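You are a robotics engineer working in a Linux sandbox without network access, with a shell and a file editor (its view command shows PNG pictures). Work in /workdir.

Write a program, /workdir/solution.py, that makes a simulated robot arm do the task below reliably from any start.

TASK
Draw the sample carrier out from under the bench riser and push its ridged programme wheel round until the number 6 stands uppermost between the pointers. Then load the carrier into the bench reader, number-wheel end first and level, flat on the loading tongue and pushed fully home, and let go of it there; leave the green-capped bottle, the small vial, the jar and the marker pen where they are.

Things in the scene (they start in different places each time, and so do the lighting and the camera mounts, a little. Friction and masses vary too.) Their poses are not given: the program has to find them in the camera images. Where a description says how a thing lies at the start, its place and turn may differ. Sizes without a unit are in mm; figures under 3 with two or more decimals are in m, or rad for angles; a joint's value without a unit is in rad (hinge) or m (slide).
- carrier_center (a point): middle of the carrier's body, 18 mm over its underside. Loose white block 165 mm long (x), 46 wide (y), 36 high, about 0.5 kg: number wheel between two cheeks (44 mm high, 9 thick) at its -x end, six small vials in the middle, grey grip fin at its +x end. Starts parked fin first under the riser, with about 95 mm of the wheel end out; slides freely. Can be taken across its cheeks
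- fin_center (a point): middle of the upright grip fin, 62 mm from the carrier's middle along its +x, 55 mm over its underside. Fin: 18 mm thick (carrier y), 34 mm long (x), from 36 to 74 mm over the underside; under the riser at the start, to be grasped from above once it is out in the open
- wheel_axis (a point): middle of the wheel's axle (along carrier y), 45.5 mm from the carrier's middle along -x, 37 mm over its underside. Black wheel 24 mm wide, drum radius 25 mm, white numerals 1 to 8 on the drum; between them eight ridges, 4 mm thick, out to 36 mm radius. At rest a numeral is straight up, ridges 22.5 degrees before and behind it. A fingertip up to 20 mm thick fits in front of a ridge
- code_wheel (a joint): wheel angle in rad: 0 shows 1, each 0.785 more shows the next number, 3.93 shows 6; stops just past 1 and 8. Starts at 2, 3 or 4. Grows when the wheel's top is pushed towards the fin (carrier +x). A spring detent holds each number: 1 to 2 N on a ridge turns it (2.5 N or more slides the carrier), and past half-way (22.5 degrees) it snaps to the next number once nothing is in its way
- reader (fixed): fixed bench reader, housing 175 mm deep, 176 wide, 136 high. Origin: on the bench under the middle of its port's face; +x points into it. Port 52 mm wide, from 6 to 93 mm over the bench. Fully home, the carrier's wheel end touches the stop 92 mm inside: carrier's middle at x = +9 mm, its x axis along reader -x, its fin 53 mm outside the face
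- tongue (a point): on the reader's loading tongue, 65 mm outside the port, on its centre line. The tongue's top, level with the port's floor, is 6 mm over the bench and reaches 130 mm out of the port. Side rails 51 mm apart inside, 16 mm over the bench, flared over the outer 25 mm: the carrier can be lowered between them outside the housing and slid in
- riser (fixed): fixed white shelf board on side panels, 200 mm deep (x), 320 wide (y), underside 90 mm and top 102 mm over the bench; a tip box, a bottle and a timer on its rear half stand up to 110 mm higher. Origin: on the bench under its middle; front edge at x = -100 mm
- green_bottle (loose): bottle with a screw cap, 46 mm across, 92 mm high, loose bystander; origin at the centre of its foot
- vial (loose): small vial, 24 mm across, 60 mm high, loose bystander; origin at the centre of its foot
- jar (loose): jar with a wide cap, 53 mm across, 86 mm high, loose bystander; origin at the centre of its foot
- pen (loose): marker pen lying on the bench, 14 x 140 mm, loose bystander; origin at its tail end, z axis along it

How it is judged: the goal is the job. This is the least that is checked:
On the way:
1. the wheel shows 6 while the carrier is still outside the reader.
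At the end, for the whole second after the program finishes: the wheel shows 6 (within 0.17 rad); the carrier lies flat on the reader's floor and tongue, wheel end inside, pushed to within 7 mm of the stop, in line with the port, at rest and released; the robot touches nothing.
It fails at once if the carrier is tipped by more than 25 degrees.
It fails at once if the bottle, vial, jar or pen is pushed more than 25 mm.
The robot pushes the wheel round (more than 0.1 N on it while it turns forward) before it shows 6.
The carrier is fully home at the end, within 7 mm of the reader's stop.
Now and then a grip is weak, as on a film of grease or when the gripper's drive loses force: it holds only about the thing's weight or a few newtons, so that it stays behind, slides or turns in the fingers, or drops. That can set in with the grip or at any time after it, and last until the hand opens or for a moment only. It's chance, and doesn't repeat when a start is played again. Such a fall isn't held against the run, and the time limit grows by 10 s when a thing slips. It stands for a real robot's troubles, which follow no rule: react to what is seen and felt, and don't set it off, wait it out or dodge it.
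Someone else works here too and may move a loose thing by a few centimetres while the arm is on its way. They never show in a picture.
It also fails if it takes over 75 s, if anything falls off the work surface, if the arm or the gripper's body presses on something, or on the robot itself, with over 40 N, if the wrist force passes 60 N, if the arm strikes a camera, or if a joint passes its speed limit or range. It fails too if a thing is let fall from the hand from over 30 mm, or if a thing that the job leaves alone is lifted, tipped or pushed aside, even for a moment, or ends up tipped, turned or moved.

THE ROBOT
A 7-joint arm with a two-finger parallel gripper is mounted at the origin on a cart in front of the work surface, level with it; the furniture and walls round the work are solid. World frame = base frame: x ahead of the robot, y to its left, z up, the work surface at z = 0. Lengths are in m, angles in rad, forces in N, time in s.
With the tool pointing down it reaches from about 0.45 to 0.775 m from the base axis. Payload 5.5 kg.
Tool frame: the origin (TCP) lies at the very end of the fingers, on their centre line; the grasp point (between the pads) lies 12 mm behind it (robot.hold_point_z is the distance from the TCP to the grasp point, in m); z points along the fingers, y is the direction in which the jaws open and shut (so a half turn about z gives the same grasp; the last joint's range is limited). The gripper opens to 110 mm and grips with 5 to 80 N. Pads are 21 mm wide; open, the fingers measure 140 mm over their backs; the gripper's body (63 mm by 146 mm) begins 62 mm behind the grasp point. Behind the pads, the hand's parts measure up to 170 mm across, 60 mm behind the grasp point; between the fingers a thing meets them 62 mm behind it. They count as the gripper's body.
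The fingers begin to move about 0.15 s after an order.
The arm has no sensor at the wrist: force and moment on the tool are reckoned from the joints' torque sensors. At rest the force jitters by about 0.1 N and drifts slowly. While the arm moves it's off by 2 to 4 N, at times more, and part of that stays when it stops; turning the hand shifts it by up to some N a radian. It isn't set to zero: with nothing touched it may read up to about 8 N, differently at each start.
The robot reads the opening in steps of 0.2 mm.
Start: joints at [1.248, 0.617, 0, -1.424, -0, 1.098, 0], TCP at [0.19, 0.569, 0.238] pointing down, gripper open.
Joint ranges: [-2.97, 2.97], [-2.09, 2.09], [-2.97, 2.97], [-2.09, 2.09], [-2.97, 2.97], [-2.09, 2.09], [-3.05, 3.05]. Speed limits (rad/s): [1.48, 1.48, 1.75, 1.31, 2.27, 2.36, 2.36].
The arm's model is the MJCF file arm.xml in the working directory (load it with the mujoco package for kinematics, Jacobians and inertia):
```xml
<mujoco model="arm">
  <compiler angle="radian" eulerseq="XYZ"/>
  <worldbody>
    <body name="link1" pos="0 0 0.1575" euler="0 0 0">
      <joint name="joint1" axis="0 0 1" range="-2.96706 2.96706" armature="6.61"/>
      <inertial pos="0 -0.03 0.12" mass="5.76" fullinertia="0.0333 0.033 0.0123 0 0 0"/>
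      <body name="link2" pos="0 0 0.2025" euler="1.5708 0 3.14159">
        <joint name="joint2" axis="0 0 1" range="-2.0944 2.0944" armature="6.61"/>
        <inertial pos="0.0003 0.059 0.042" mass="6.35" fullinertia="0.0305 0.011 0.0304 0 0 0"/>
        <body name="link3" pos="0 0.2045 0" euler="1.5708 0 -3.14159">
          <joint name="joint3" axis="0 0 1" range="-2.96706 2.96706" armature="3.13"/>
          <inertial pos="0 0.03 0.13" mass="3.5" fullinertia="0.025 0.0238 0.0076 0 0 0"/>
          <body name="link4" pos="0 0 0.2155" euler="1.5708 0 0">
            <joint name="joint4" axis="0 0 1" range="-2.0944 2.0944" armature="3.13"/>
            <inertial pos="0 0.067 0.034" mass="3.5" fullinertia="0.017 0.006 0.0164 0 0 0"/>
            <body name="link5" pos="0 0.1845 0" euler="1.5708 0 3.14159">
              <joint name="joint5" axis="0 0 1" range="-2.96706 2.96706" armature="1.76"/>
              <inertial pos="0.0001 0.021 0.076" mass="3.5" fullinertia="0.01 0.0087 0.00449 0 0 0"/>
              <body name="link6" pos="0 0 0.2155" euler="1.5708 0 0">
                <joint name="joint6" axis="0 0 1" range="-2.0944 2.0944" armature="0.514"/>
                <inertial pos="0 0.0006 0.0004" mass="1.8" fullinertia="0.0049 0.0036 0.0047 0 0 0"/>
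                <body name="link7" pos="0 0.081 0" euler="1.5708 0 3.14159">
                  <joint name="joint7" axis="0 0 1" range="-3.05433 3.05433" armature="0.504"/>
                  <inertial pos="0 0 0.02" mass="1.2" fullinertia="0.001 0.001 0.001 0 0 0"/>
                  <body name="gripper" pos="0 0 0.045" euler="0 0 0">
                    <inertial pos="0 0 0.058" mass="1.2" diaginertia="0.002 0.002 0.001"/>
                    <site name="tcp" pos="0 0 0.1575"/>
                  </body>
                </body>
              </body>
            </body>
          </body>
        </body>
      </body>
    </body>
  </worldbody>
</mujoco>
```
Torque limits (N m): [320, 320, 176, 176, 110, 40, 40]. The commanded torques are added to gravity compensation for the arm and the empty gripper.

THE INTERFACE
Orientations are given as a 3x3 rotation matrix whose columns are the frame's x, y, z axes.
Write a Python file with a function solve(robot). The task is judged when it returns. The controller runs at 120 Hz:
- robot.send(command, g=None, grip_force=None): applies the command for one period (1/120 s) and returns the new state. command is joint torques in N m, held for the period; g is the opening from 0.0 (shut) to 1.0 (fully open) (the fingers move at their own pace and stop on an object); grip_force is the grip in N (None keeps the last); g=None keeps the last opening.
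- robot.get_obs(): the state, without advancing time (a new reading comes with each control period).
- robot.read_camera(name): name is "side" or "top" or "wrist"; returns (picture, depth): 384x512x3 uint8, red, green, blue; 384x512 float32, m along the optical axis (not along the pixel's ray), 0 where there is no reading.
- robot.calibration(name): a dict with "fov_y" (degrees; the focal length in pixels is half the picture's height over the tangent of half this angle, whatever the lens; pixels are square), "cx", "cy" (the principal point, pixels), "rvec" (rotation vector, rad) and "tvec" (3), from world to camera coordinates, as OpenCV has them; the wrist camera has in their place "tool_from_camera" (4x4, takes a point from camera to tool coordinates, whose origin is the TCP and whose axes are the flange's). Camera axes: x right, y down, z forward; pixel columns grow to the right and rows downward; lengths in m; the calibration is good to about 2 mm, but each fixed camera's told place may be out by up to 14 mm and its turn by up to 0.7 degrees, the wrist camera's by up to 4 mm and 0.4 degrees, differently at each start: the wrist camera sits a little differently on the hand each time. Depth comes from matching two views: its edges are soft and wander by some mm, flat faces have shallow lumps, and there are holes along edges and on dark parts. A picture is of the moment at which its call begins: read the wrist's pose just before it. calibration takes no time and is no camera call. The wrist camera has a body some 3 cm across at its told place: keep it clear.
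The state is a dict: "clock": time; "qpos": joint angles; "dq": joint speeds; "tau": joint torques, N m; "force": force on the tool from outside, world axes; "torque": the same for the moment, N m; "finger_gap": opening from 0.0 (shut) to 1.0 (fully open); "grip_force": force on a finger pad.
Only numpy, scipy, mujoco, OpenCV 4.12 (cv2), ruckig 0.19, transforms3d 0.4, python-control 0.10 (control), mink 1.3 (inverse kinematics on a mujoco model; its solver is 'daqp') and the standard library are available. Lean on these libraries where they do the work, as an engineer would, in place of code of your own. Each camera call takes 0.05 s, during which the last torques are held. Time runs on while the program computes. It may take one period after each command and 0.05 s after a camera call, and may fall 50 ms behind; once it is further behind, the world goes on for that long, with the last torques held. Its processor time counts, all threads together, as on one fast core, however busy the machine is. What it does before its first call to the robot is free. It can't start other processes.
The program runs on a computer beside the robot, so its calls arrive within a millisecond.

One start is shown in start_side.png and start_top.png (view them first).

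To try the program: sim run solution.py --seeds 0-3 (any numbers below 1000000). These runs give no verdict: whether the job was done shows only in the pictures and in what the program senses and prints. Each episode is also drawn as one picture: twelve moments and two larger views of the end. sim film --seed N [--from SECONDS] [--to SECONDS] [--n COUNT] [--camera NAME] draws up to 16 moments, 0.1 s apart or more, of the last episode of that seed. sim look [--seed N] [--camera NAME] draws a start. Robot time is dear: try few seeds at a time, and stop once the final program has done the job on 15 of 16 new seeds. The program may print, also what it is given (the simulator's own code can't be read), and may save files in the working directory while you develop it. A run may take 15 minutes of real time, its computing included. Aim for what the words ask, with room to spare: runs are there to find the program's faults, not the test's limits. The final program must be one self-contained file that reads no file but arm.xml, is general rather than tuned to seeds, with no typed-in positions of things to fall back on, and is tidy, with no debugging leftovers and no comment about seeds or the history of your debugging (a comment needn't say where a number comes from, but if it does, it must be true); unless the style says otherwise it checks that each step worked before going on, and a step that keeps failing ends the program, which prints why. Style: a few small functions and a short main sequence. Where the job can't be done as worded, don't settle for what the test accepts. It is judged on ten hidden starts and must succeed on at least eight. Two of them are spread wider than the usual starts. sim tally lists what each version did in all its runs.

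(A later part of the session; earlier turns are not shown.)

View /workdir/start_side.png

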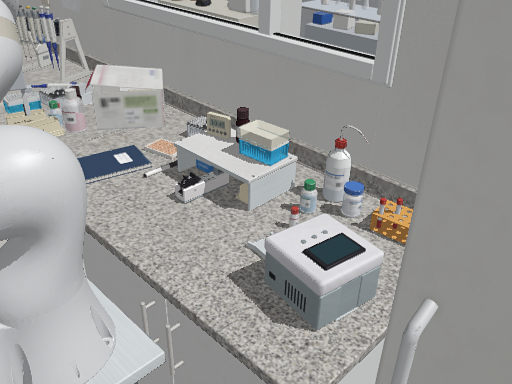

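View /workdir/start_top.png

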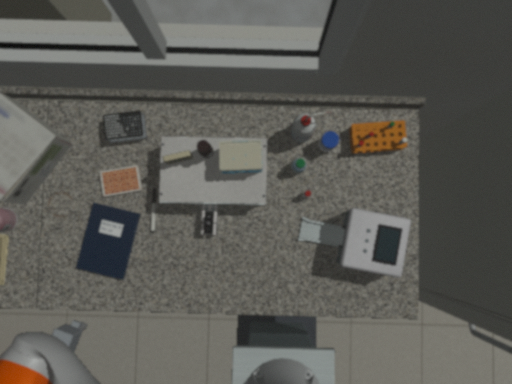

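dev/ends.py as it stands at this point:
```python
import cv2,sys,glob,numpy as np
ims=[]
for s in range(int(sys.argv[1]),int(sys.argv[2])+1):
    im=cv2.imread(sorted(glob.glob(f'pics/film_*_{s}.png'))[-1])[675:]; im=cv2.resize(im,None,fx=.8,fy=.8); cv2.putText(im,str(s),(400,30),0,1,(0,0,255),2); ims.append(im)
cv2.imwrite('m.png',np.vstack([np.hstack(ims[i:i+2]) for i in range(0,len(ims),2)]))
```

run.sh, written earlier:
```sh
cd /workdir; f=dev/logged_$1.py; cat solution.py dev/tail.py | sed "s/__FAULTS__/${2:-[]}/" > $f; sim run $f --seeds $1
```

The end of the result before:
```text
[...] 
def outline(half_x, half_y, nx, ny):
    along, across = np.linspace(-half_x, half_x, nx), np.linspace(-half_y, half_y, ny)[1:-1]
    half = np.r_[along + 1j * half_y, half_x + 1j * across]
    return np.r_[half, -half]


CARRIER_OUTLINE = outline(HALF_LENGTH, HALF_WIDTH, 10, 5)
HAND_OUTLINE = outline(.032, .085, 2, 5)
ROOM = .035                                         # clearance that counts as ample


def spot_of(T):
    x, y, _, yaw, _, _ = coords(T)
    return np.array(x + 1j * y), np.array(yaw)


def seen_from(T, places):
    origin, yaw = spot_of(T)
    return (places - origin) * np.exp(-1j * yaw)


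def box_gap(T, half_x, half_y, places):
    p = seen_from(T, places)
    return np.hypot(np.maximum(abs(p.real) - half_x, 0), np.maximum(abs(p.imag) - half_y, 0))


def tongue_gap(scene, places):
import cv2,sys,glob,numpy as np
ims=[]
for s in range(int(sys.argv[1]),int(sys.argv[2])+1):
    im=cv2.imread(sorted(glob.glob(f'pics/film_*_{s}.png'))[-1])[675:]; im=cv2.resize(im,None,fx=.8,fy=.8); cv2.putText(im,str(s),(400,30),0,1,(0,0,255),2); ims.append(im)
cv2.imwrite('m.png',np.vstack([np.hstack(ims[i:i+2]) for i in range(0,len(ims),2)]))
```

```bash
cd /workdir && md5sum solution.py && sim run solution.py --seeds 300-303 | grep -vE "drawn|printed"; sim tally | tail -2; python dev/ends.py 300 303
```

```text
7a42c16cbee8ced7f18889dea3830549  solution.py
seed 300: ran (41.92 s, 0.38 s of it while the program computed)
  peaks (forces smoothed over 0.04 s; joint_speed as a share of its limit): {'wrist_N': 17.45, 'joint_speed': 0.62}
    The wheel shows 3
    The wheel shows 4
    The wheel shows 5
    The wheel shows 6
    The carrier is 0.0 mm short of the stop.
    Done.
seed 301: ran (40.98 s, 0.39 s of it while the program computed)
  peaks (forces smoothed over 0.04 s; joint_speed as a share of its limit): {'wrist_N': 17.15, 'joint_speed': 0.63}
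    The wheel shows 3
    The wheel shows 4
    The wheel shows 5
    The wheel shows 6
    The carrier is 0.0 mm short of the stop.
    Done.
seed 302: ran (44.73 s, 0.71 s of it while the program computed)
  peaks (forces smoothed over 0.04 s; joint_speed as a share of its limit): {'wrist_N': 17.14, 'joint_speed': 0.64}
    The wheel shows 4
    The wheel shows 5
    The wheel shows 6
    The carrier slipped or caught; taking it again.
    The carrier slipped or caught; taking it again.
    The carrier is 0.0 mm short of the stop.
    Done.
seed 303: ran (42.05 s, 0.33 s of it while the program computed)
  peaks (forces smoothed over 0.04 s; joint_speed as a share of its limit): {'wrist_N': 17.37, 'joint_speed': 0.73}
    The wheel shows 2
    The wheel shows 3
    The wheel shows 4
    The wheel shows 5
    The wheel shows 6
    The carrier is 0.0 mm short of the stop.
    Done.
4 run
version 19, dev/logged_201_3235.py: 1 runs, on seeds 201; peak wrist force 17 N, highest fall 0 mm, largest shift of a thing to be left alone 1 mm
version 20, solution.py as it stands: 4 runs, on seeds 300-303; peak wrist force 17 N, highest fall 0 mm, largest shift of a thing to be left alone 1 mm
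```

View /workdir/m.png

```bash
cd /workdir && sim film --seed 302 --from 24 --to 39 --n 16 --camera wrist
```

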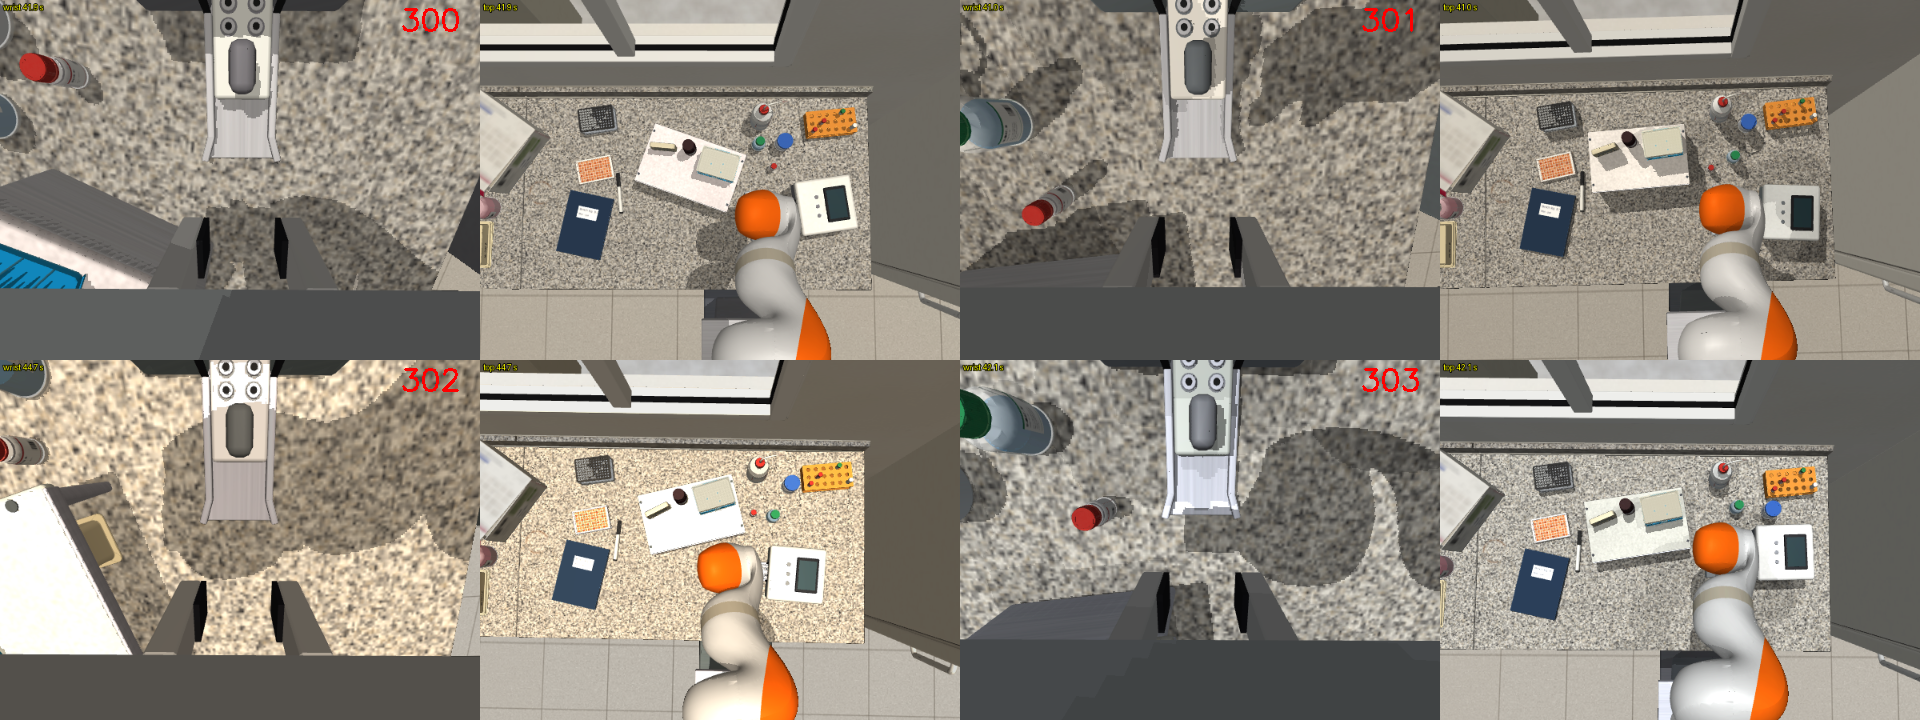

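```text
picture: /workdir/pics/part_3_302.png
```

View /workdir/pics/part_3_302.png

```bash
cd /workdir && sim run solution.py --seeds 304-307 | grep -vE "drawn|printed"; sim tally | tail -1; python dev/ends.py 304 307
```

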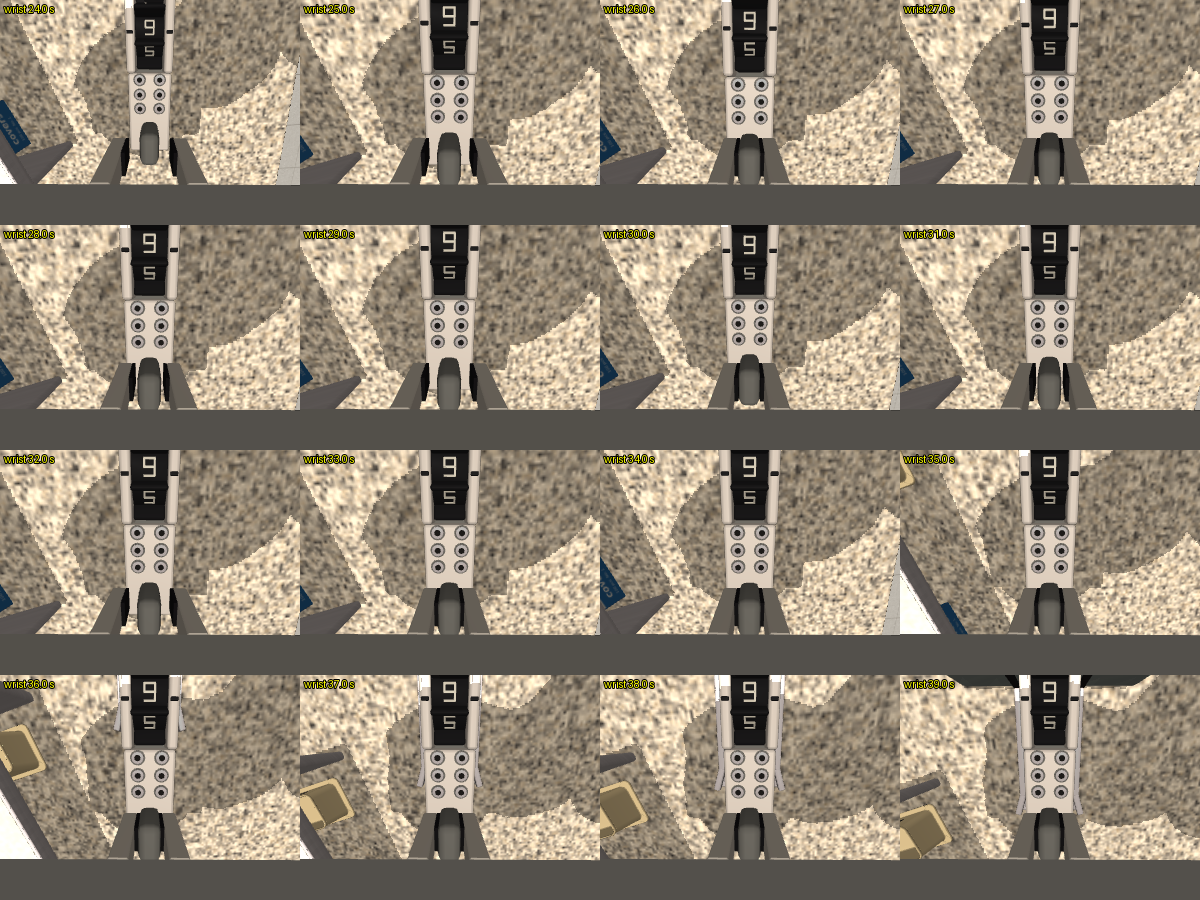

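```text
seed 304: ran (1.88 s)
  peaks (forces smoothed over 0.04 s; joint_speed as a share of its limit): {'wrist_N': 0.51, 'joint_speed': 0.01}
    Stopped: the next move is out of the reach of the arm
seed 305: ran (8.28 s)
  peaks (forces smoothed over 0.04 s; joint_speed as a share of its limit): {'wrist_N': 2.42, 'joint_speed': 0.55}
    Stopped: something stands too close to the reader's tongue
seed 306: ran (41.93 s, 0.32 s of it while the program computed)
  peaks (forces smoothed over 0.04 s; joint_speed as a share of its limit): {'wrist_N': 17.27, 'joint_speed': 0.67}
    The wheel shows 2
    The wheel shows 3
    The wheel shows 4
    The wheel shows 5
    The wheel shows 6
    The carrier is 0.0 mm short of the stop.
    Done.
seed 307: ran (42.59 s, 0.32 s of it while the program computed)
  peaks (forces smoothed over 0.04 s; joint_speed as a share of its limit): {'wrist_N': 16.88, 'joint_speed': 0.73}
    The wheel shows 2
    The wheel shows 3
    The wheel shows 4
    The wheel shows 5
    The wheel shows 6
    The carrier is 0.0 mm short of the stop.
    Done.
4 run
version 20, solution.py as it stands: 8 runs, on seeds 300-307; peak wrist force 17 N, highest fall 0 mm, largest shift of a thing to be left alone 1 mm
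```

```bash
cd /workdir && sim look --seed 304 --camera top; sim look --seed 305 --camera top; cat dev/tail.py; cat dev/plan.py; ls pics | tail -20
```

View /workdir/m.png

```text
picture: /workdir/pics/look_27.png
picture: /workdir/pics/look_28.png


# ======== development recorder ========
import pickle, time, traceback
np.set_printoptions(precision=1,suppress=True,linewidth=170)
_solve=solve; REC={'views':[],'log':[],'watch':[]}; VERB=True
def sh(T): return None if T is None else coords(T)*[1e3,1e3,1e3,57.3,57.3,57.3]
_move,_fit,_tick,_snap,_gw,_cal,_mis=Arm.move,Scene.fit,Arm.tick,Scene.snap,Scene.fin_grip,Scene.calibrate,misfit
LAST=[None]; TXT=[]
def say(*a): TXT.append(' '.join(str(x) for x in a))
_print=print
def print(*a): say('>>>',*a); _print(*a)
def misfit(a,b):
    r=_mis(a,b); LAST.append(r); return r
def move(s,T,*a,**k):
    t=s.obs['clock']; n=len(REC['log']); m=len(LAST); r=_move(s,T,*a,**k); L=np.array(REC['log'][n:])
    say(f'{t:5.2f} move',sh(T),r,'push max %.1f'%np.linalg.norm(L[:,7:10],axis=1).max(),'end',s.push,'err',(s.target[:3]-s.hand[:3,3])*1e3,'gap %.1f'%(s.gap*1e3),[None if x is None else round(float(x),2) for x in LAST[m:]]); return r
def fit(s,v,shape,T,*a,**k):
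    r=_fit(s,v,shape,T,*a,**k); say(f"{s.arm.obs['clock']:5.2f}   fit v{len(REC['views'])-1}",'C' if shape is CARRIER else 'R',sh(r),'mis',LAST[-1]); REC.setdefault('fits',[]).append((len(REC['views'])-1,shape is CARRIER,T,r,v.camera)); return r
def tick(s,*a):
    _tick(s,*a); o=s.obs; REC['log'].append(np.r_[o['clock'],s.hand[:3,3],s.target[:3],s.push,o['force'],o['qpos'],s.gap,o['grip_force']])
def snap(s):
    v=_snap(s); REC['views'].append((v.picture,v.raw_depth,v.camera,s.mount,s.arm.gap,s.arm.obs['clock'])); REC['lens']=s.lens; REC['scene']=s; return v
def gw(s,*a):
    r=_gw(s,*a); say('        in hand',sh(r[0])); return r
def cal(s,*v):
    m=s.mount; _cal(s,*v); say('calib',s.depth_scale,sh(s.mount@inv(m)))
Arm.move,Scene.fit,Arm.tick,Scene.snap,Scene.fin_grip,Scene.calibrate=move,fit,tick,snap,gw,cal
def solve(robot):
    try: _solve(robot)
    except Exception: traceback.print_exc(); say(traceback.format_exc())
    finally:
        s=REC.pop('scene',None); REC['heights']=s and s.heights; name='data/run_%d'%(time.time()*100%1e8)
        pickle.dump(REC,open(name+'.pkl','wb')); open(name+'.txt','w').write('\n'.join(TXT)+'\n'); _print(name,'t=%.1f'%REC['log'][-1][0])

# ---- fault injection (development only) ----
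FAULTS=__FAULTS__
_ls=solve
for F in list(FAULTS):
    if F[0]=="radius": MIN_RADIUS=F[1]; FAULTS.remove(F)
class Faulty:
    def __init__(s,r): s.r=r; s.t0={}; s.on=None; s.todo=list(FAULTS); s.now=0
    def __getattr__(s,n): return getattr(s.r,n)
    def send(s,tau,g,f):
        for F in list(s.todo):
            if F[1]!='move' and F[0] in s.t0 and s.now>s.t0[F[0]]+F[1] and g==0 and not s.on: s.on=F+(s.now,); s.todo.remove(F); say('*** FAULT',F,s.now)
        if s.on and (g>0 or s.now>s.on[4]+s.on[3]): s.on=None
        if s.on:
            if s.on[2]=='weak': f=5
            else: g=s.on[2]/110
        o=s.r.send(tau,g,f); s.now=o['clock']; return o
FR=[None]
def mark(name):
    fn=globals()[name]
    def w(*a,**k):
        FR[0].t0.setdefault(name,FR[0].now)
        for F in list(FR[0].todo):
            if F[0]==name and F[1]=='move': a[1].carrier=a[1].carrier@pose(*F[2]); FR[0].todo.remove(F); say('*** FAULT',F)
        return fn(*a,**k)
    globals()[name]=w
for n in ('close_on','carry','push_home','draw_out','turn_wheel','load'): mark(n)
def solve(robot):
    FR[0]=Faulty(robot); _ls(FR[0])
from offline import *
fs=sys.argv[1:]; fig,axs=plt.subplots((len(fs)+2)//3,3,figsize=(22,7*((len(fs)+2)//3)),squeeze=False)
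for f,ax in zip(fs,axs.ravel()):
    R=pickle.load(open(f,'rb'))
    class Rb:
        def calibration(s,n): return R['lens']
    a=FA(); a.robot=Rb(); sc=Scene(a); F=R['fits']
    sc.reader=F[0][3]
    for i,isC,_,T,cam in [x for x in F if x[1] and x[3] is not None][:2]:
        v=R['views'][i]
        class R2(Rb):
            def read_camera(s,n): return v[0],v[1]
        a.robot=R2(); a.gap=v[4]; sc.mount=R['views'][-1][3]; a.hand=cam@inv(sc.mount); sc.carrier=T; sc.note_obstacles(sc.snap())
    ax.imshow((sc.heights+.02*(sc.heights>.006)).T,extent=[-.9015,.9015]*2,origin='lower',vmax=.1,cmap='turbo'); ax.axis([.5,-.3,.3,.8]); ax.set_title(f)
    try:
        t=time.time(); g=cheek_grip(sc); c=drawn_out(sc,g)[0]; W=way_in(sc); L=W[0]; st=best_stop(sc,c,L,g,False); via=best_stop(sc,st,L,FIN_GRIP,True); print([show(inv(sc.reader)@w@pose(-HALF_LENGTH)) for w in W]); print(f,g[0,3],show(c),show(st),show(via),show(inv(sc.reader)@L),time.time()-t)
        for A,B,gr,col in ((sc.carrier,c,g,'w'),(c,st,g,'y'),(st,via,FIN_GRIP,'m'),(via,L,FIN_GRIP,"c"),*[(a_,b_,FIN_GRIP,"g") for a_,b_ in zip(W,W[1:])]):
            h,hd=sweep(spot_of(A),spot_of(B),gr,6); b=(h+(np.array([1+1j,1-1j,-1-1j,-1+1j,1+1j]).real*HALF_LENGTH+1j*HALF_WIDTH*np.array([1,-1,-1,1,1])-gr[0,3])*hd)[:,0]
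            ax.plot(b.imag.T,b.real.T,col,lw=.7)
    except Failure as e: print(f,e)
    p=apply(sc.reader,np.array([[0,.088,0],[0,-.088,0],[0,-.035,0],[-.13,-.035,0],[-.13,.035,0],[0,.035,0]])); ax.plot(p[:,1],p[:,0],'r')
plt.tight_layout(); plt.savefig('m.png',dpi=85)
look_16.png
look_17.png
look_18.png
look_19.png
look_20.png
look_21.png
look_22.png
look_23.png
look_24.png
look_25.png
look_26.png
look_27.png
look_28.png
look_7.png
look_8.png
look_9.png
part_0_107.png
part_1_108.png
part_2_201.png
part_3_302.png
```

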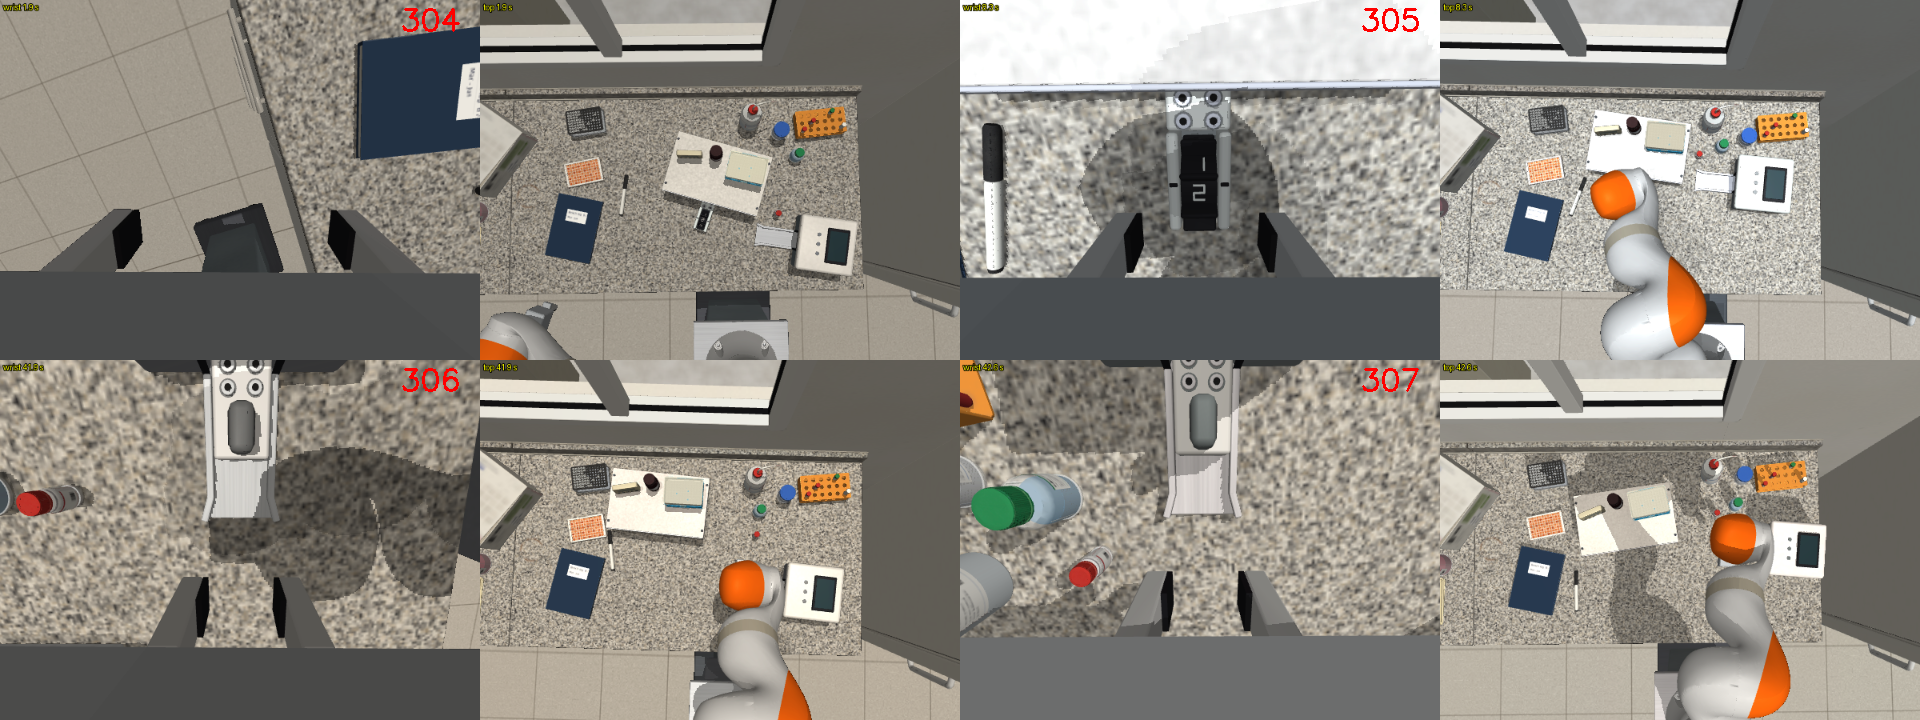

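View /workdir/pics/look_27.png

View /workdir/pics/look_28.png

```bash
cd /workdir && bash dev/run.sh 305 | tail -5; cat $(ls -t data/run_*.txt | head -1); cat dev/offline.py; ls dev
```

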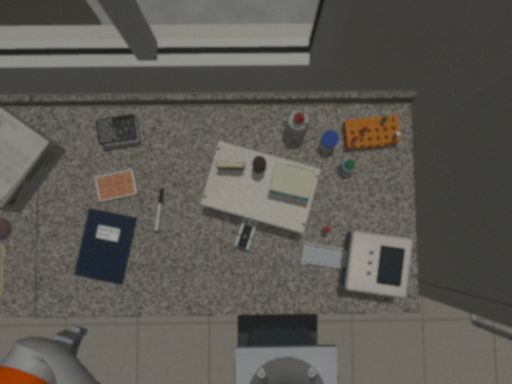

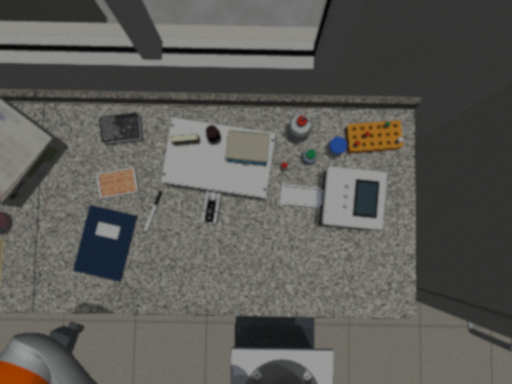

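```text
  printed:
    Stopped: something stands too close to the reader's tongue
    data/run_22773539 t=7.0
seed 305 drawn, picture: /workdir/pics/film_50_305.png
1 run
 0.38 move [518.7 100.  200.  180.    0.    0. ] True push max 8.9 end [ 1.9 -0.5 -0.5] err [ 0.4 -0.4 -0.1] gap 110.0 []
 2.50 move [ 518.7  100.   360.  -180.     0.     0. ] True push max 3.2 end [0.1 0.3 0.9] err [0.1 0.  0.2] gap 110.0 []
calib 1.0031077335829368 [ 0.8 -1.7  2.7 -0.2  0.1  0. ]
 4.06   fit v2 R [ 622.9 -118.4    0.   -95.3    0.     0. ] mis 0.0019275250578257518
 4.42   fit v3 C [618.2 223.3   0.   -8.1   0.    0. ] mis 0.01048951048951049
 4.42 move [558.8 231.8  85.  171.9   0.    0. ] True push max 5.8 end [ 1.5  1.  -1.3] err [ 0.4  0.3 -0.3] gap 68.0 []
 6.24   fit v4 C [618.4 224.4   0.   -7.5   0.    0. ] mis 0.010371517027863777
>>> Stopped: something stands too close to the reader's tongue
import sys,pickle,glob,time; sys.path.insert(0,'.'); sys.path.insert(0,'dev')
from solution import *
import solution as S_
np.set_printoptions(precision=2,suppress=True,linewidth=150)
def show(T): return None if T is None else coords(T)*[1e3,1e3,1e3,57.3,57.3,57.3]
class FA:
    gap=.11
    def tick(s): pass
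    def wait(s,t): pass
import matplotlib; matplotlib.use('Agg'); import matplotlib.pyplot as plt
def resid(ax,v,shape,T,lo,hi):
    w=v.window(shape,T); floor=v.depth_of_height(lo,w); ce=v.depth_of_height(hi,w)
    model=np.clip(v.render(shape,T,w),ce,floor); seen=np.where(v.depth[w]>0,np.clip(v.depth[w],ce,floor),np.nan)
    ax[0].imshow((floor-seen)*1e3,cmap='turbo'); ax[1].imshow((model-seen)*1e3,cmap='RdBu_r',vmin=-6,vmax=6)
a.py
b.py
c.py
ctl.py
e1.py
ed.py
ends.py
grab.py
logged.py
logged_107-108_2752.py
logged_107_2864.py
logged_13.py
logged_13_2360.py
logged_13_2371.py
logged_17.py
logged_201_3027.py
logged_201_3121.py
logged_201_3235.py
logged_30.py
logged_305_3567.py
logged_31.py
logged_32.py
o1.py
o2.py
o3.py
o4.py
o5.py
o6.py
o7.py
o8.py
o9.py
offline.py
plan.py
run.sh
t.py
tail.py
views.py
vis.py
```

```bash
cd /workdir && cat dev/grab.py; ls data | head -50; sim tally | head -30; cat > dev/p305.py <<'E'
from offline import *
R=pickle.load(open(sys.argv[1],'rb')); rd=R['fits'][0][3]; H=R['heights']
xs=np.arange(-.3,.05,.001); ys=np.arange(-.15,.15,.001); X,Y=np.meshgrid(xs,ys); P=apply(rd,np.dstack([X,Y,0*X]))
h=H[np.rint((P[...,1]+.9)/.003).astype(int),np.rint((P[...,0]+.9)/.003).astype(int)]
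plt.figure(figsize=(12,9)); plt.imshow(h,extent=[-300,50,-150,150],origin='lower',cmap='turbo',vmax=.12); plt.colorbar(); plt.plot([0,-130,-130,0],[31,31,-31,-31],'w'); plt.plot([0,-165,-165,0],[23,23,-23,-23],'y'); plt.savefig('m.png')
E
python dev/p305.py data/run_22773539.pkl
```

View /workdir/m.png

```text
import numpy as np, pickle, time
def solve(robot):
    o=robot.get_obs(); print(o)
    d={'obs':o}
    for n in ('side','top','wrist'):
        d[n]=robot.read_camera(n)+(robot.calibration(n),)
        print(n,d[n][2])
    pickle.dump(d,open('data/grab_%d.pkl'%(time.time()*1000%1e8),'wb'))
    for i in range(30): o=robot.send(np.zeros(7))
    print(o)
e1.pkl
grab_23958599.pkl
run_2247457.pkl
run_2247457.txt
run_2248889.pkl
run_2248889.txt
run_2249300.pkl
run_2249300.txt
run_2249359.pkl
run_2249359.txt
run_2249465.pkl
run_2249465.txt
run_2251010.pkl
run_2251010.txt
run_2251012.pkl
run_2251012.txt
run_2251270.pkl
run_2251270.txt
run_2251287.pkl
run_2251287.txt
run_22546638.pkl
run_22546638.txt
run_22547115.pkl
run_22547115.txt
run_22548332.pkl
run_22548332.txt
run_22582079.pkl
run_22582079.txt
run_22582255.pkl
run_22582255.txt
run_22598356.pkl
run_22598356.txt
run_22606404.pkl
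run_22606404.txt
run_22606528.pkl
run_22606528.txt
run_22649859.pkl
run_22649859.txt
run_22650288.pkl
run_22650288.txt
run_22667093.pkl
run_22667093.txt
run_22680675.pkl
run_22680675.txt
run_22692617.pkl
run_22692617.txt
run_22751355.pkl
run_22751355.txt
run_22773539.pkl
run_22773539.txt
versions 1-8: 14 runs
version 9, dev/logged_32.py: 1 runs, on seeds 32; peak wrist force 12 N, highest fall 3 mm, largest shift of a thing to be left alone 1 mm
version 10, dev/logged_17.py: 1 runs, on seeds 17; peak wrist force 17 N, highest fall 0 mm, largest shift of a thing to be left alone 1 mm
version 11, dev/logged_13.py: 1 runs, on seeds 13; peak wrist force 17 N, highest fall 0 mm, largest shift of a thing to be left alone 1 mm
version 12, dev/logged_13_2371.py: 1 runs, on seeds 13; peak wrist force 17 N, highest fall 1 mm, largest shift of a thing to be left alone 1 mm
version 13, dev/logged_13_2360.py: 1 runs, on seeds 13; peak wrist force 17 N, highest fall 3 mm, largest shift of a thing to be left alone 1 mm
version 14, solution.py: 12 runs, on seeds 100-111; peak wrist force 18 N, highest fall 0 mm, largest shift of a thing to be left alone 1 mm
version 15, dev/logged_107-108_2752.py: 2 runs, on seeds 107-108; peak wrist force 17 N, highest fall 0 mm, largest shift of a thing to be left alone 1 mm
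version 16, dev/logged_201_3027.py: 2 runs, on seeds 107,201; peak wrist force 17 N, highest fall 0 mm, largest shift of a thing to be left alone 1 mm
version 17, solution.py: 4 runs, on seeds 200-203; peak wrist force 17 N, highest fall 0 mm, largest shift of a thing to be left alone 1 mm
version 18, dev/logged_201_3121.py: 1 runs, on seeds 201; peak wrist force 10 N, highest fall 0 mm, largest shift of a thing to be left alone 1 mm
version 19, dev/logged_305_3567.py: 2 runs, on seeds 201,305; peak wrist force 17 N, highest fall 0 mm, largest shift of a thing to be left alone 1 mm
version 20, solution.py as it stands: 8 runs, on seeds 300-307; peak wrist force 17 N, highest fall 0 mm, largest shift of a thing to be left alone 1 mm
```

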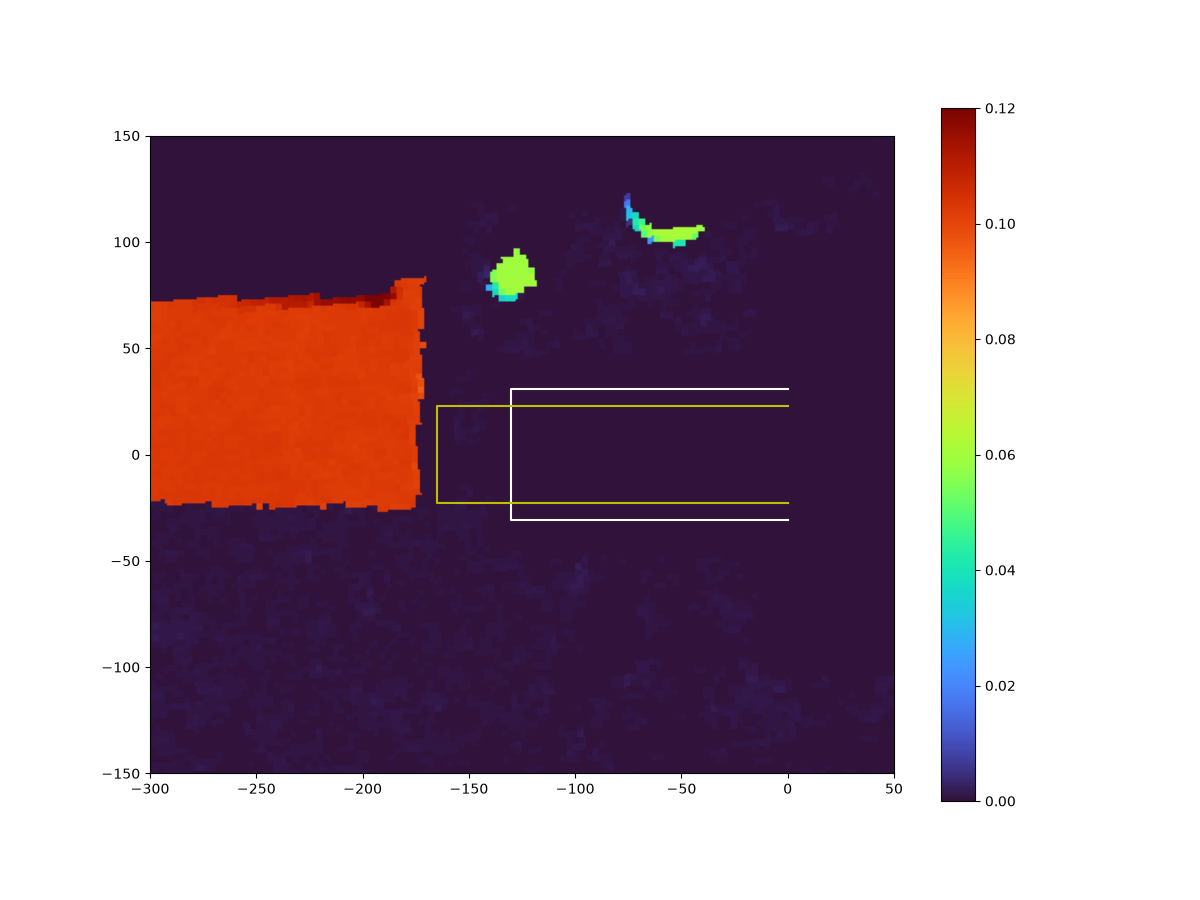

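```bash
cd /workdir && mkdir -p looks && time (for s in 0 304 305 201 $(seq 1000 1115); do f=$(sim look --seed $s --camera top | sed 's/picture: //'); cp $f looks/$s.png; done); ls looks | wc -l; python -c "
import pickle,cv2
d=pickle.load(open('data/grab_23958599.pkl','rb')); print(d['top'][2]); import numpy as np
a=cv2.imread('looks/0.png'); cv2.imwrite('m.png',cv2.resize(np.hstack([a,d['top'][0][...,::-1]]),None,fx=1.8,fy=1.8))"; grep -h "fit v2 R\|fit v3 C" data/run_*.txt | awk '{$1="";print}' | head -60
```

View /workdir/m.png

```text
120
{'fov_y': 40.86523475959167, 'cx': 263.02696740143256, 'cy': 193.2073884267369, 'rvec': array([ 2.18473172, -2.19125696,  0.07356163]), 'tvec': array([0.10358643, 0.62815282, 1.58743535])}
 fit v3 C [605.5 158.8 0.5 11.3 0.8 -0.4] mis 0.0008514261387824606
 fit v3 C [588.8 254.9 0. -4.4 0. 0. ] mis 0.00506649778340722
 fit v3 C [587.1 246.5 0. 6.6 0. 0. ] mis 0.006188757091284167
 fit v3 C [570.6 187.4 0. -3.2 0. 0. ] mis 0.005274467669466693
 fit v3 C [508.8 186.5 0. 28.9 0. 0. ] mis 0.020085402498813854
 fit v3 C [608.5 164. 0. 7.9 0. 0. ] mis 0.027158595951831923
 fit v3 C [582.8 176.4 0. -22.4 0. 0. ] mis 0.001279707495429616
 fit v3 C [571.4 215.2 0. -23.5 0. 0. ] mis 0.013532215900353682
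 fit v3 C [608.5 164.1 0. 8. 0. 0. ] mis 0.030564263322884012
 fit v3 C [654.8 187.5 0. 3.2 0. 0. ] mis 0.0037551020408163266
 fit v3 C [618.8 215.6 0. 14.8 0. 0. ] mis 0.01270772238514174
 fit v3 C [574. 218. 0. -5.2 0. 0. ] mis 0.006193505189152996
 fit v3 C [509. 186.7 0. 28.7 0. 0. ] mis 0.026899541050484446
 fit v3 C [608.5 164.2 0. 7.9 0. 0. ] mis 0.026043661432401378
 fit v3 C [608.5 164.2 0. 7.9 0. 0. ] mis 0.026043661432401378
 fit v3 C [608.5 164.2 0. 7.9 0. 0. ] mis 0.026043661432401378
 fit v3 C [618.1 272.9 0. -6.1 0. 0. ] mis 0.0025376110204821463
 fit v3 C None mis 0.7106268572237159
 fit v3 C None mis 0.7166453082728179
 fit v2 R [ 562.2 -156.7 0. -84.5 0. 0. ] mis 0.0020714655618850335
 fit v3 C [662.9 122. 0. 0.4 0. 0. ] mis 0.012048192771084338
 fit v2 R [ 601.2 -207.6 0. -97.3 0. 0. ] mis 0.0011074197120708748
 fit v3 C [636.8 281.9 0. -7.7 0. 0. ] mis 0.008635578583765112
 fit v2 R [ 601.2 -207.6 0. -97.3 0. 0. ] mis 0.0011074197120708748
 fit v3 C [636.8 281.9 0. -7.7 0. 0. ] mis 0.008635578583765112
 fit v2 R [ 601.2 -207.6 0. -97.3 0. 0. ] mis 0.0011074197120708748
 fit v3 C [636.8 281.9 0. -7.7 0. 0. ] mis 0.008635578583765112
 fit v2 R [ 622.9 -118.4 0. -95.3 0. 0. ] mis 0.0019275250578257518
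 fit v3 C [618.2 223.3 0. -8.1 0. 0. ] mis 0.01048951048951049

real	2m56.103s
user	0m2.807s
sys	0m0.662s
```

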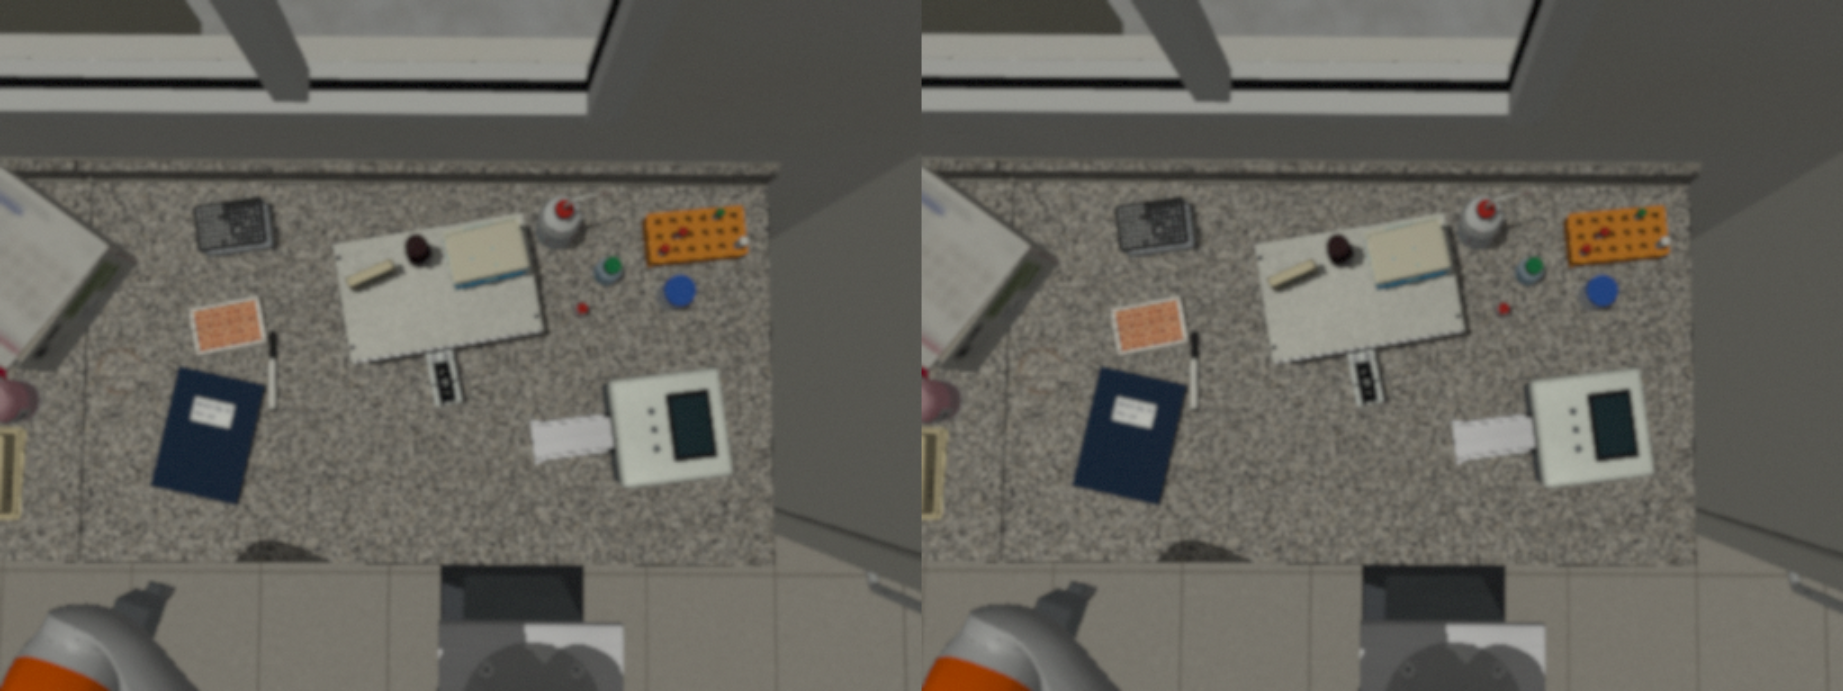

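```bash
cd /workdir && cat > dev/layouts.py <<'E'
from offline import *
d=pickle.load(open('data/grab_23958599.pkl','rb')); pic,dep,L=d['top']
C=np.eye(4); C[:3,:3]=cv2.Rodrigues(L['rvec'])[0]; C[:3,3]=L['tvec']; V=View(pic,dep,L,inv(C)); V.camera=bench_correction(V.points(step=3),.035)@V.camera
ref=cv2.imread('looks/0.png')
def ortho(im,z,T=np.eye(4),xs=np.arange(.25,1,.002),ys=np.arange(-.5,.65,.002)):
    X,Y=np.meshgrid(xs,ys,indexing='ij'); return cv2.remap(im,np.float32(V.project(apply(T,np.dstack([X,Y,0*X+z])))),None,cv2.INTER_LINEAR)
sc=Scene.__new__(Scene); sc.arm=FA(); ws=pose(.6)
ri=sc.search(V,RISER,ws,.4,np.arange(-60,61,1))[0]; ho=sc.search(V,HOUSING,ws,.5,np.arange(-135,-45,1))[0]
sift=cv2.SIFT_create(contrastThreshold=.01); mask=np.zeros(ref.shape[:2],np.uint8); mask[95:316,:430]=1
g=lambda im:cv2.cvtColor(im,cv2.COLOR_BGR2GRAY)
k0,d0=sift.detectAndCompute(g(ref),mask)
def match(im,z,T0,hx,hy,turns):
    O=np.float32(g(ortho(im,z))); best=(-1,)
    for t in turns:
        T=pose(*coords(T0)[:2],0,0); R=np.arange(-110,111)*.002; X,Y=np.meshgrid(R,R,indexing='ij')
        loc=apply(pose(yaw=-np.radians(t)),np.dstack([X,Y,0*X])); m=np.float32((abs(loc[...,0])<hx)&(abs(loc[...,1])<hy))
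        tp=np.float32(g(cv2.remap(ref,np.float32(V.project(apply(T0,loc+[0,0,z]))),None,cv2.INTER_LINEAR)))
        r=np.where(m.any(1))[0]; c=np.where(m.any(0))[0]; w=np.s_[r[0]:r[-1]+1,c[0]:c[-1]+1]
        s=np.nan_to_num(cv2.matchTemplate(O,tp[w],cv2.TM_CCOEFF_NORMED,mask=m[w]),posinf=0); _,v,_,(j,i)=cv2.minMaxLoc(s)
        best=max(best,(v,.25+.002*(i+110-r[0]),-.5+.002*(j+110-c[0]),t))
    return best
out={}
for f in sorted(glob.glob('looks/*.png')):
    im=cv2.imread(f); k,de=sift.detectAndCompute(g(im),mask); ms=[a for a,b in cv2.BFMatcher().knnMatch(de,d0,k=2) if a.distance<.8*b.distance]
    H,inl=cv2.findHomography(np.float32([k[a.queryIdx].pt for a in ms]),np.float32([k0[a.trainIdx].pt for a in ms]),cv2.RANSAC,1.5)
    im=cv2.warpPerspective(im,H,(512,384))
    a=match(im,.102,ri,.115,.175,np.arange(-40,41,4)); a=match(im,.102,ri,.115,.175,a[3]+np.arange(-2,3))
    b=match(im,.136,ho,.1,.1,np.arange(-126,-53,4)); b=match(im,.136,ho,.1,.1,b[3]+np.arange(-2,3))
    def blob(z,fn,lo):
        O=ortho(im,z).astype(float); s=cv2.GaussianBlur(fn(*np.moveaxis(O+10,2,0)),(0,0),lo); s[:,300:]=-9; s[290:]=-9
        s[255:,:130]=-9
        _,v,_,(j,i)=cv2.minMaxLoc(s); return .25+.002*i,-.5+.002*j
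    vial=blob(.06,lambda b,g,r:np.minimum(r/g,r/b)-2*abs(g/b-1),2); bot=blob(.092,lambda b,g,r:g/np.maximum(r,b*.9),3); jar=blob(.086,lambda b,g,r:b/g*(b>50),6)
    out[int(f[6:-4])]=dict(riser=a,housing=b,vial=vial,bottle=bot,jar=jar,inl=int(inl.sum()))
pickle.dump(out,open('data/layouts.pkl','wb'))
E
time python dev/layouts.py; cat > dev/lay2.py <<'E'
from offline import *
O=pickle.load(open('data/layouts.pkl','rb')); fig,ax=plt.subplots(1,2,figsize=(22,11)); rows=[]
for s,o in O.items():
    ri=pose(*o['riser'][1:3],0,np.radians(o['riser'][3])); rd=pose(*o['housing'][1:3],0,np.radians(o['housing'][3]))@pose(-.0875)
    rows.append(np.r_[s,o['inl'],o['riser'][0],o['housing'][0],show(ri@pose(-.1125))[[0,1,3]],show(rd)[[0,1,3]],1e3*np.hypot(*(rd@pose(-.053))[:2,3]),1e3*np.hypot(*(rd@pose(-.15))[:2,3])])
    box=apply(ri,np.array([[-.1,-.16,0],[.1,-.16,0],[.1,.16,0],[-.1,.16,0],[-.1,-.16,0]]))
    for a,T in ((ax[0],np.eye(4)),(ax[1],inv(rd))):
        p=apply(T,box); a.plot(p[:,0],p[:,1],'k',lw=.4); p=apply(T@rd,np.array([[0,0,0],[-.13,0,0]])); a.plot(p[:,0],p[:,1],'m',lw=.5)
        for n,c in (('vial','r'),('bottle','g'),('jar','b')): p=apply(T,np.r_[o[n],0]); a.plot(p[0],p[1],c+'o')
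ax[0].axis('equal'); ax[1].axis([-.35,.15,-.2,.3]); ax[1].plot([0,-.165,-.165,0],[.023,.023,-.023,-.023],'y'); ax[1].grid(); ax[0].grid()
r=np.array(rows); print(r[np.isin(r[:,0],[0,201,304,305])]); print(np.percentile(r,[0,2,10,50,90,98,100],axis=0)); plt.tight_layout(); plt.savefig('m.png',dpi=80)
E
python dev/lay2.py
```

View /workdir/m.png

```text
[[   0.   3135.      1.      1.    615.21  148.46   10.    482.81 -123.83  -80.01  478.99  457.38]
 [ 201.   1093.      0.81    0.93  650.34  289.71   -7.    606.1  -198.71  -94.01  627.    618.52]
 [ 304.   1093.      0.83    0.97  543.86  111.01  -16.    429.15 -174.98  -96.01  451.56  445.57]
 [ 305.   1148.      0.83    0.96  634.34  227.71   -7.    629.05 -110.55  -92.01  633.53  635.51]]
[[   0.    735.      0.42    0.92  510.38   92.61  -33.    390.47 -220.98  -98.01  424.04  392.89]
 [ 304.38  814.42    0.64    0.93  519.17   97.91  -26.62  416.25 -218.51  -97.01  427.91  411.81]
 [1007.9   977.      0.74    0.95  536.16  139.94  -19.1   435.26 -209.29  -96.01  442.66  434.87]
 [1055.5  1143.5     0.83    0.97  586.48  185.27   -1.    507.31 -161.84  -88.01  512.08  502.17]
 [1103.1  1269.2     0.9     0.98  650.14  253.42   14.    589.87  -72.89  -79.01  599.1   589.27]
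 [1112.62 1337.24    0.95    0.99  673.07  275.16   22.48  612.29  -51.28  -78.01  631.17  617.24]
 [1115.   3135.      1.      1.    675.65  307.96   29.    634.31  -41.15  -77.01  646.95  635.51]]

real	2m33.781s
user	2m34.313s
sys	0m0.159s
```

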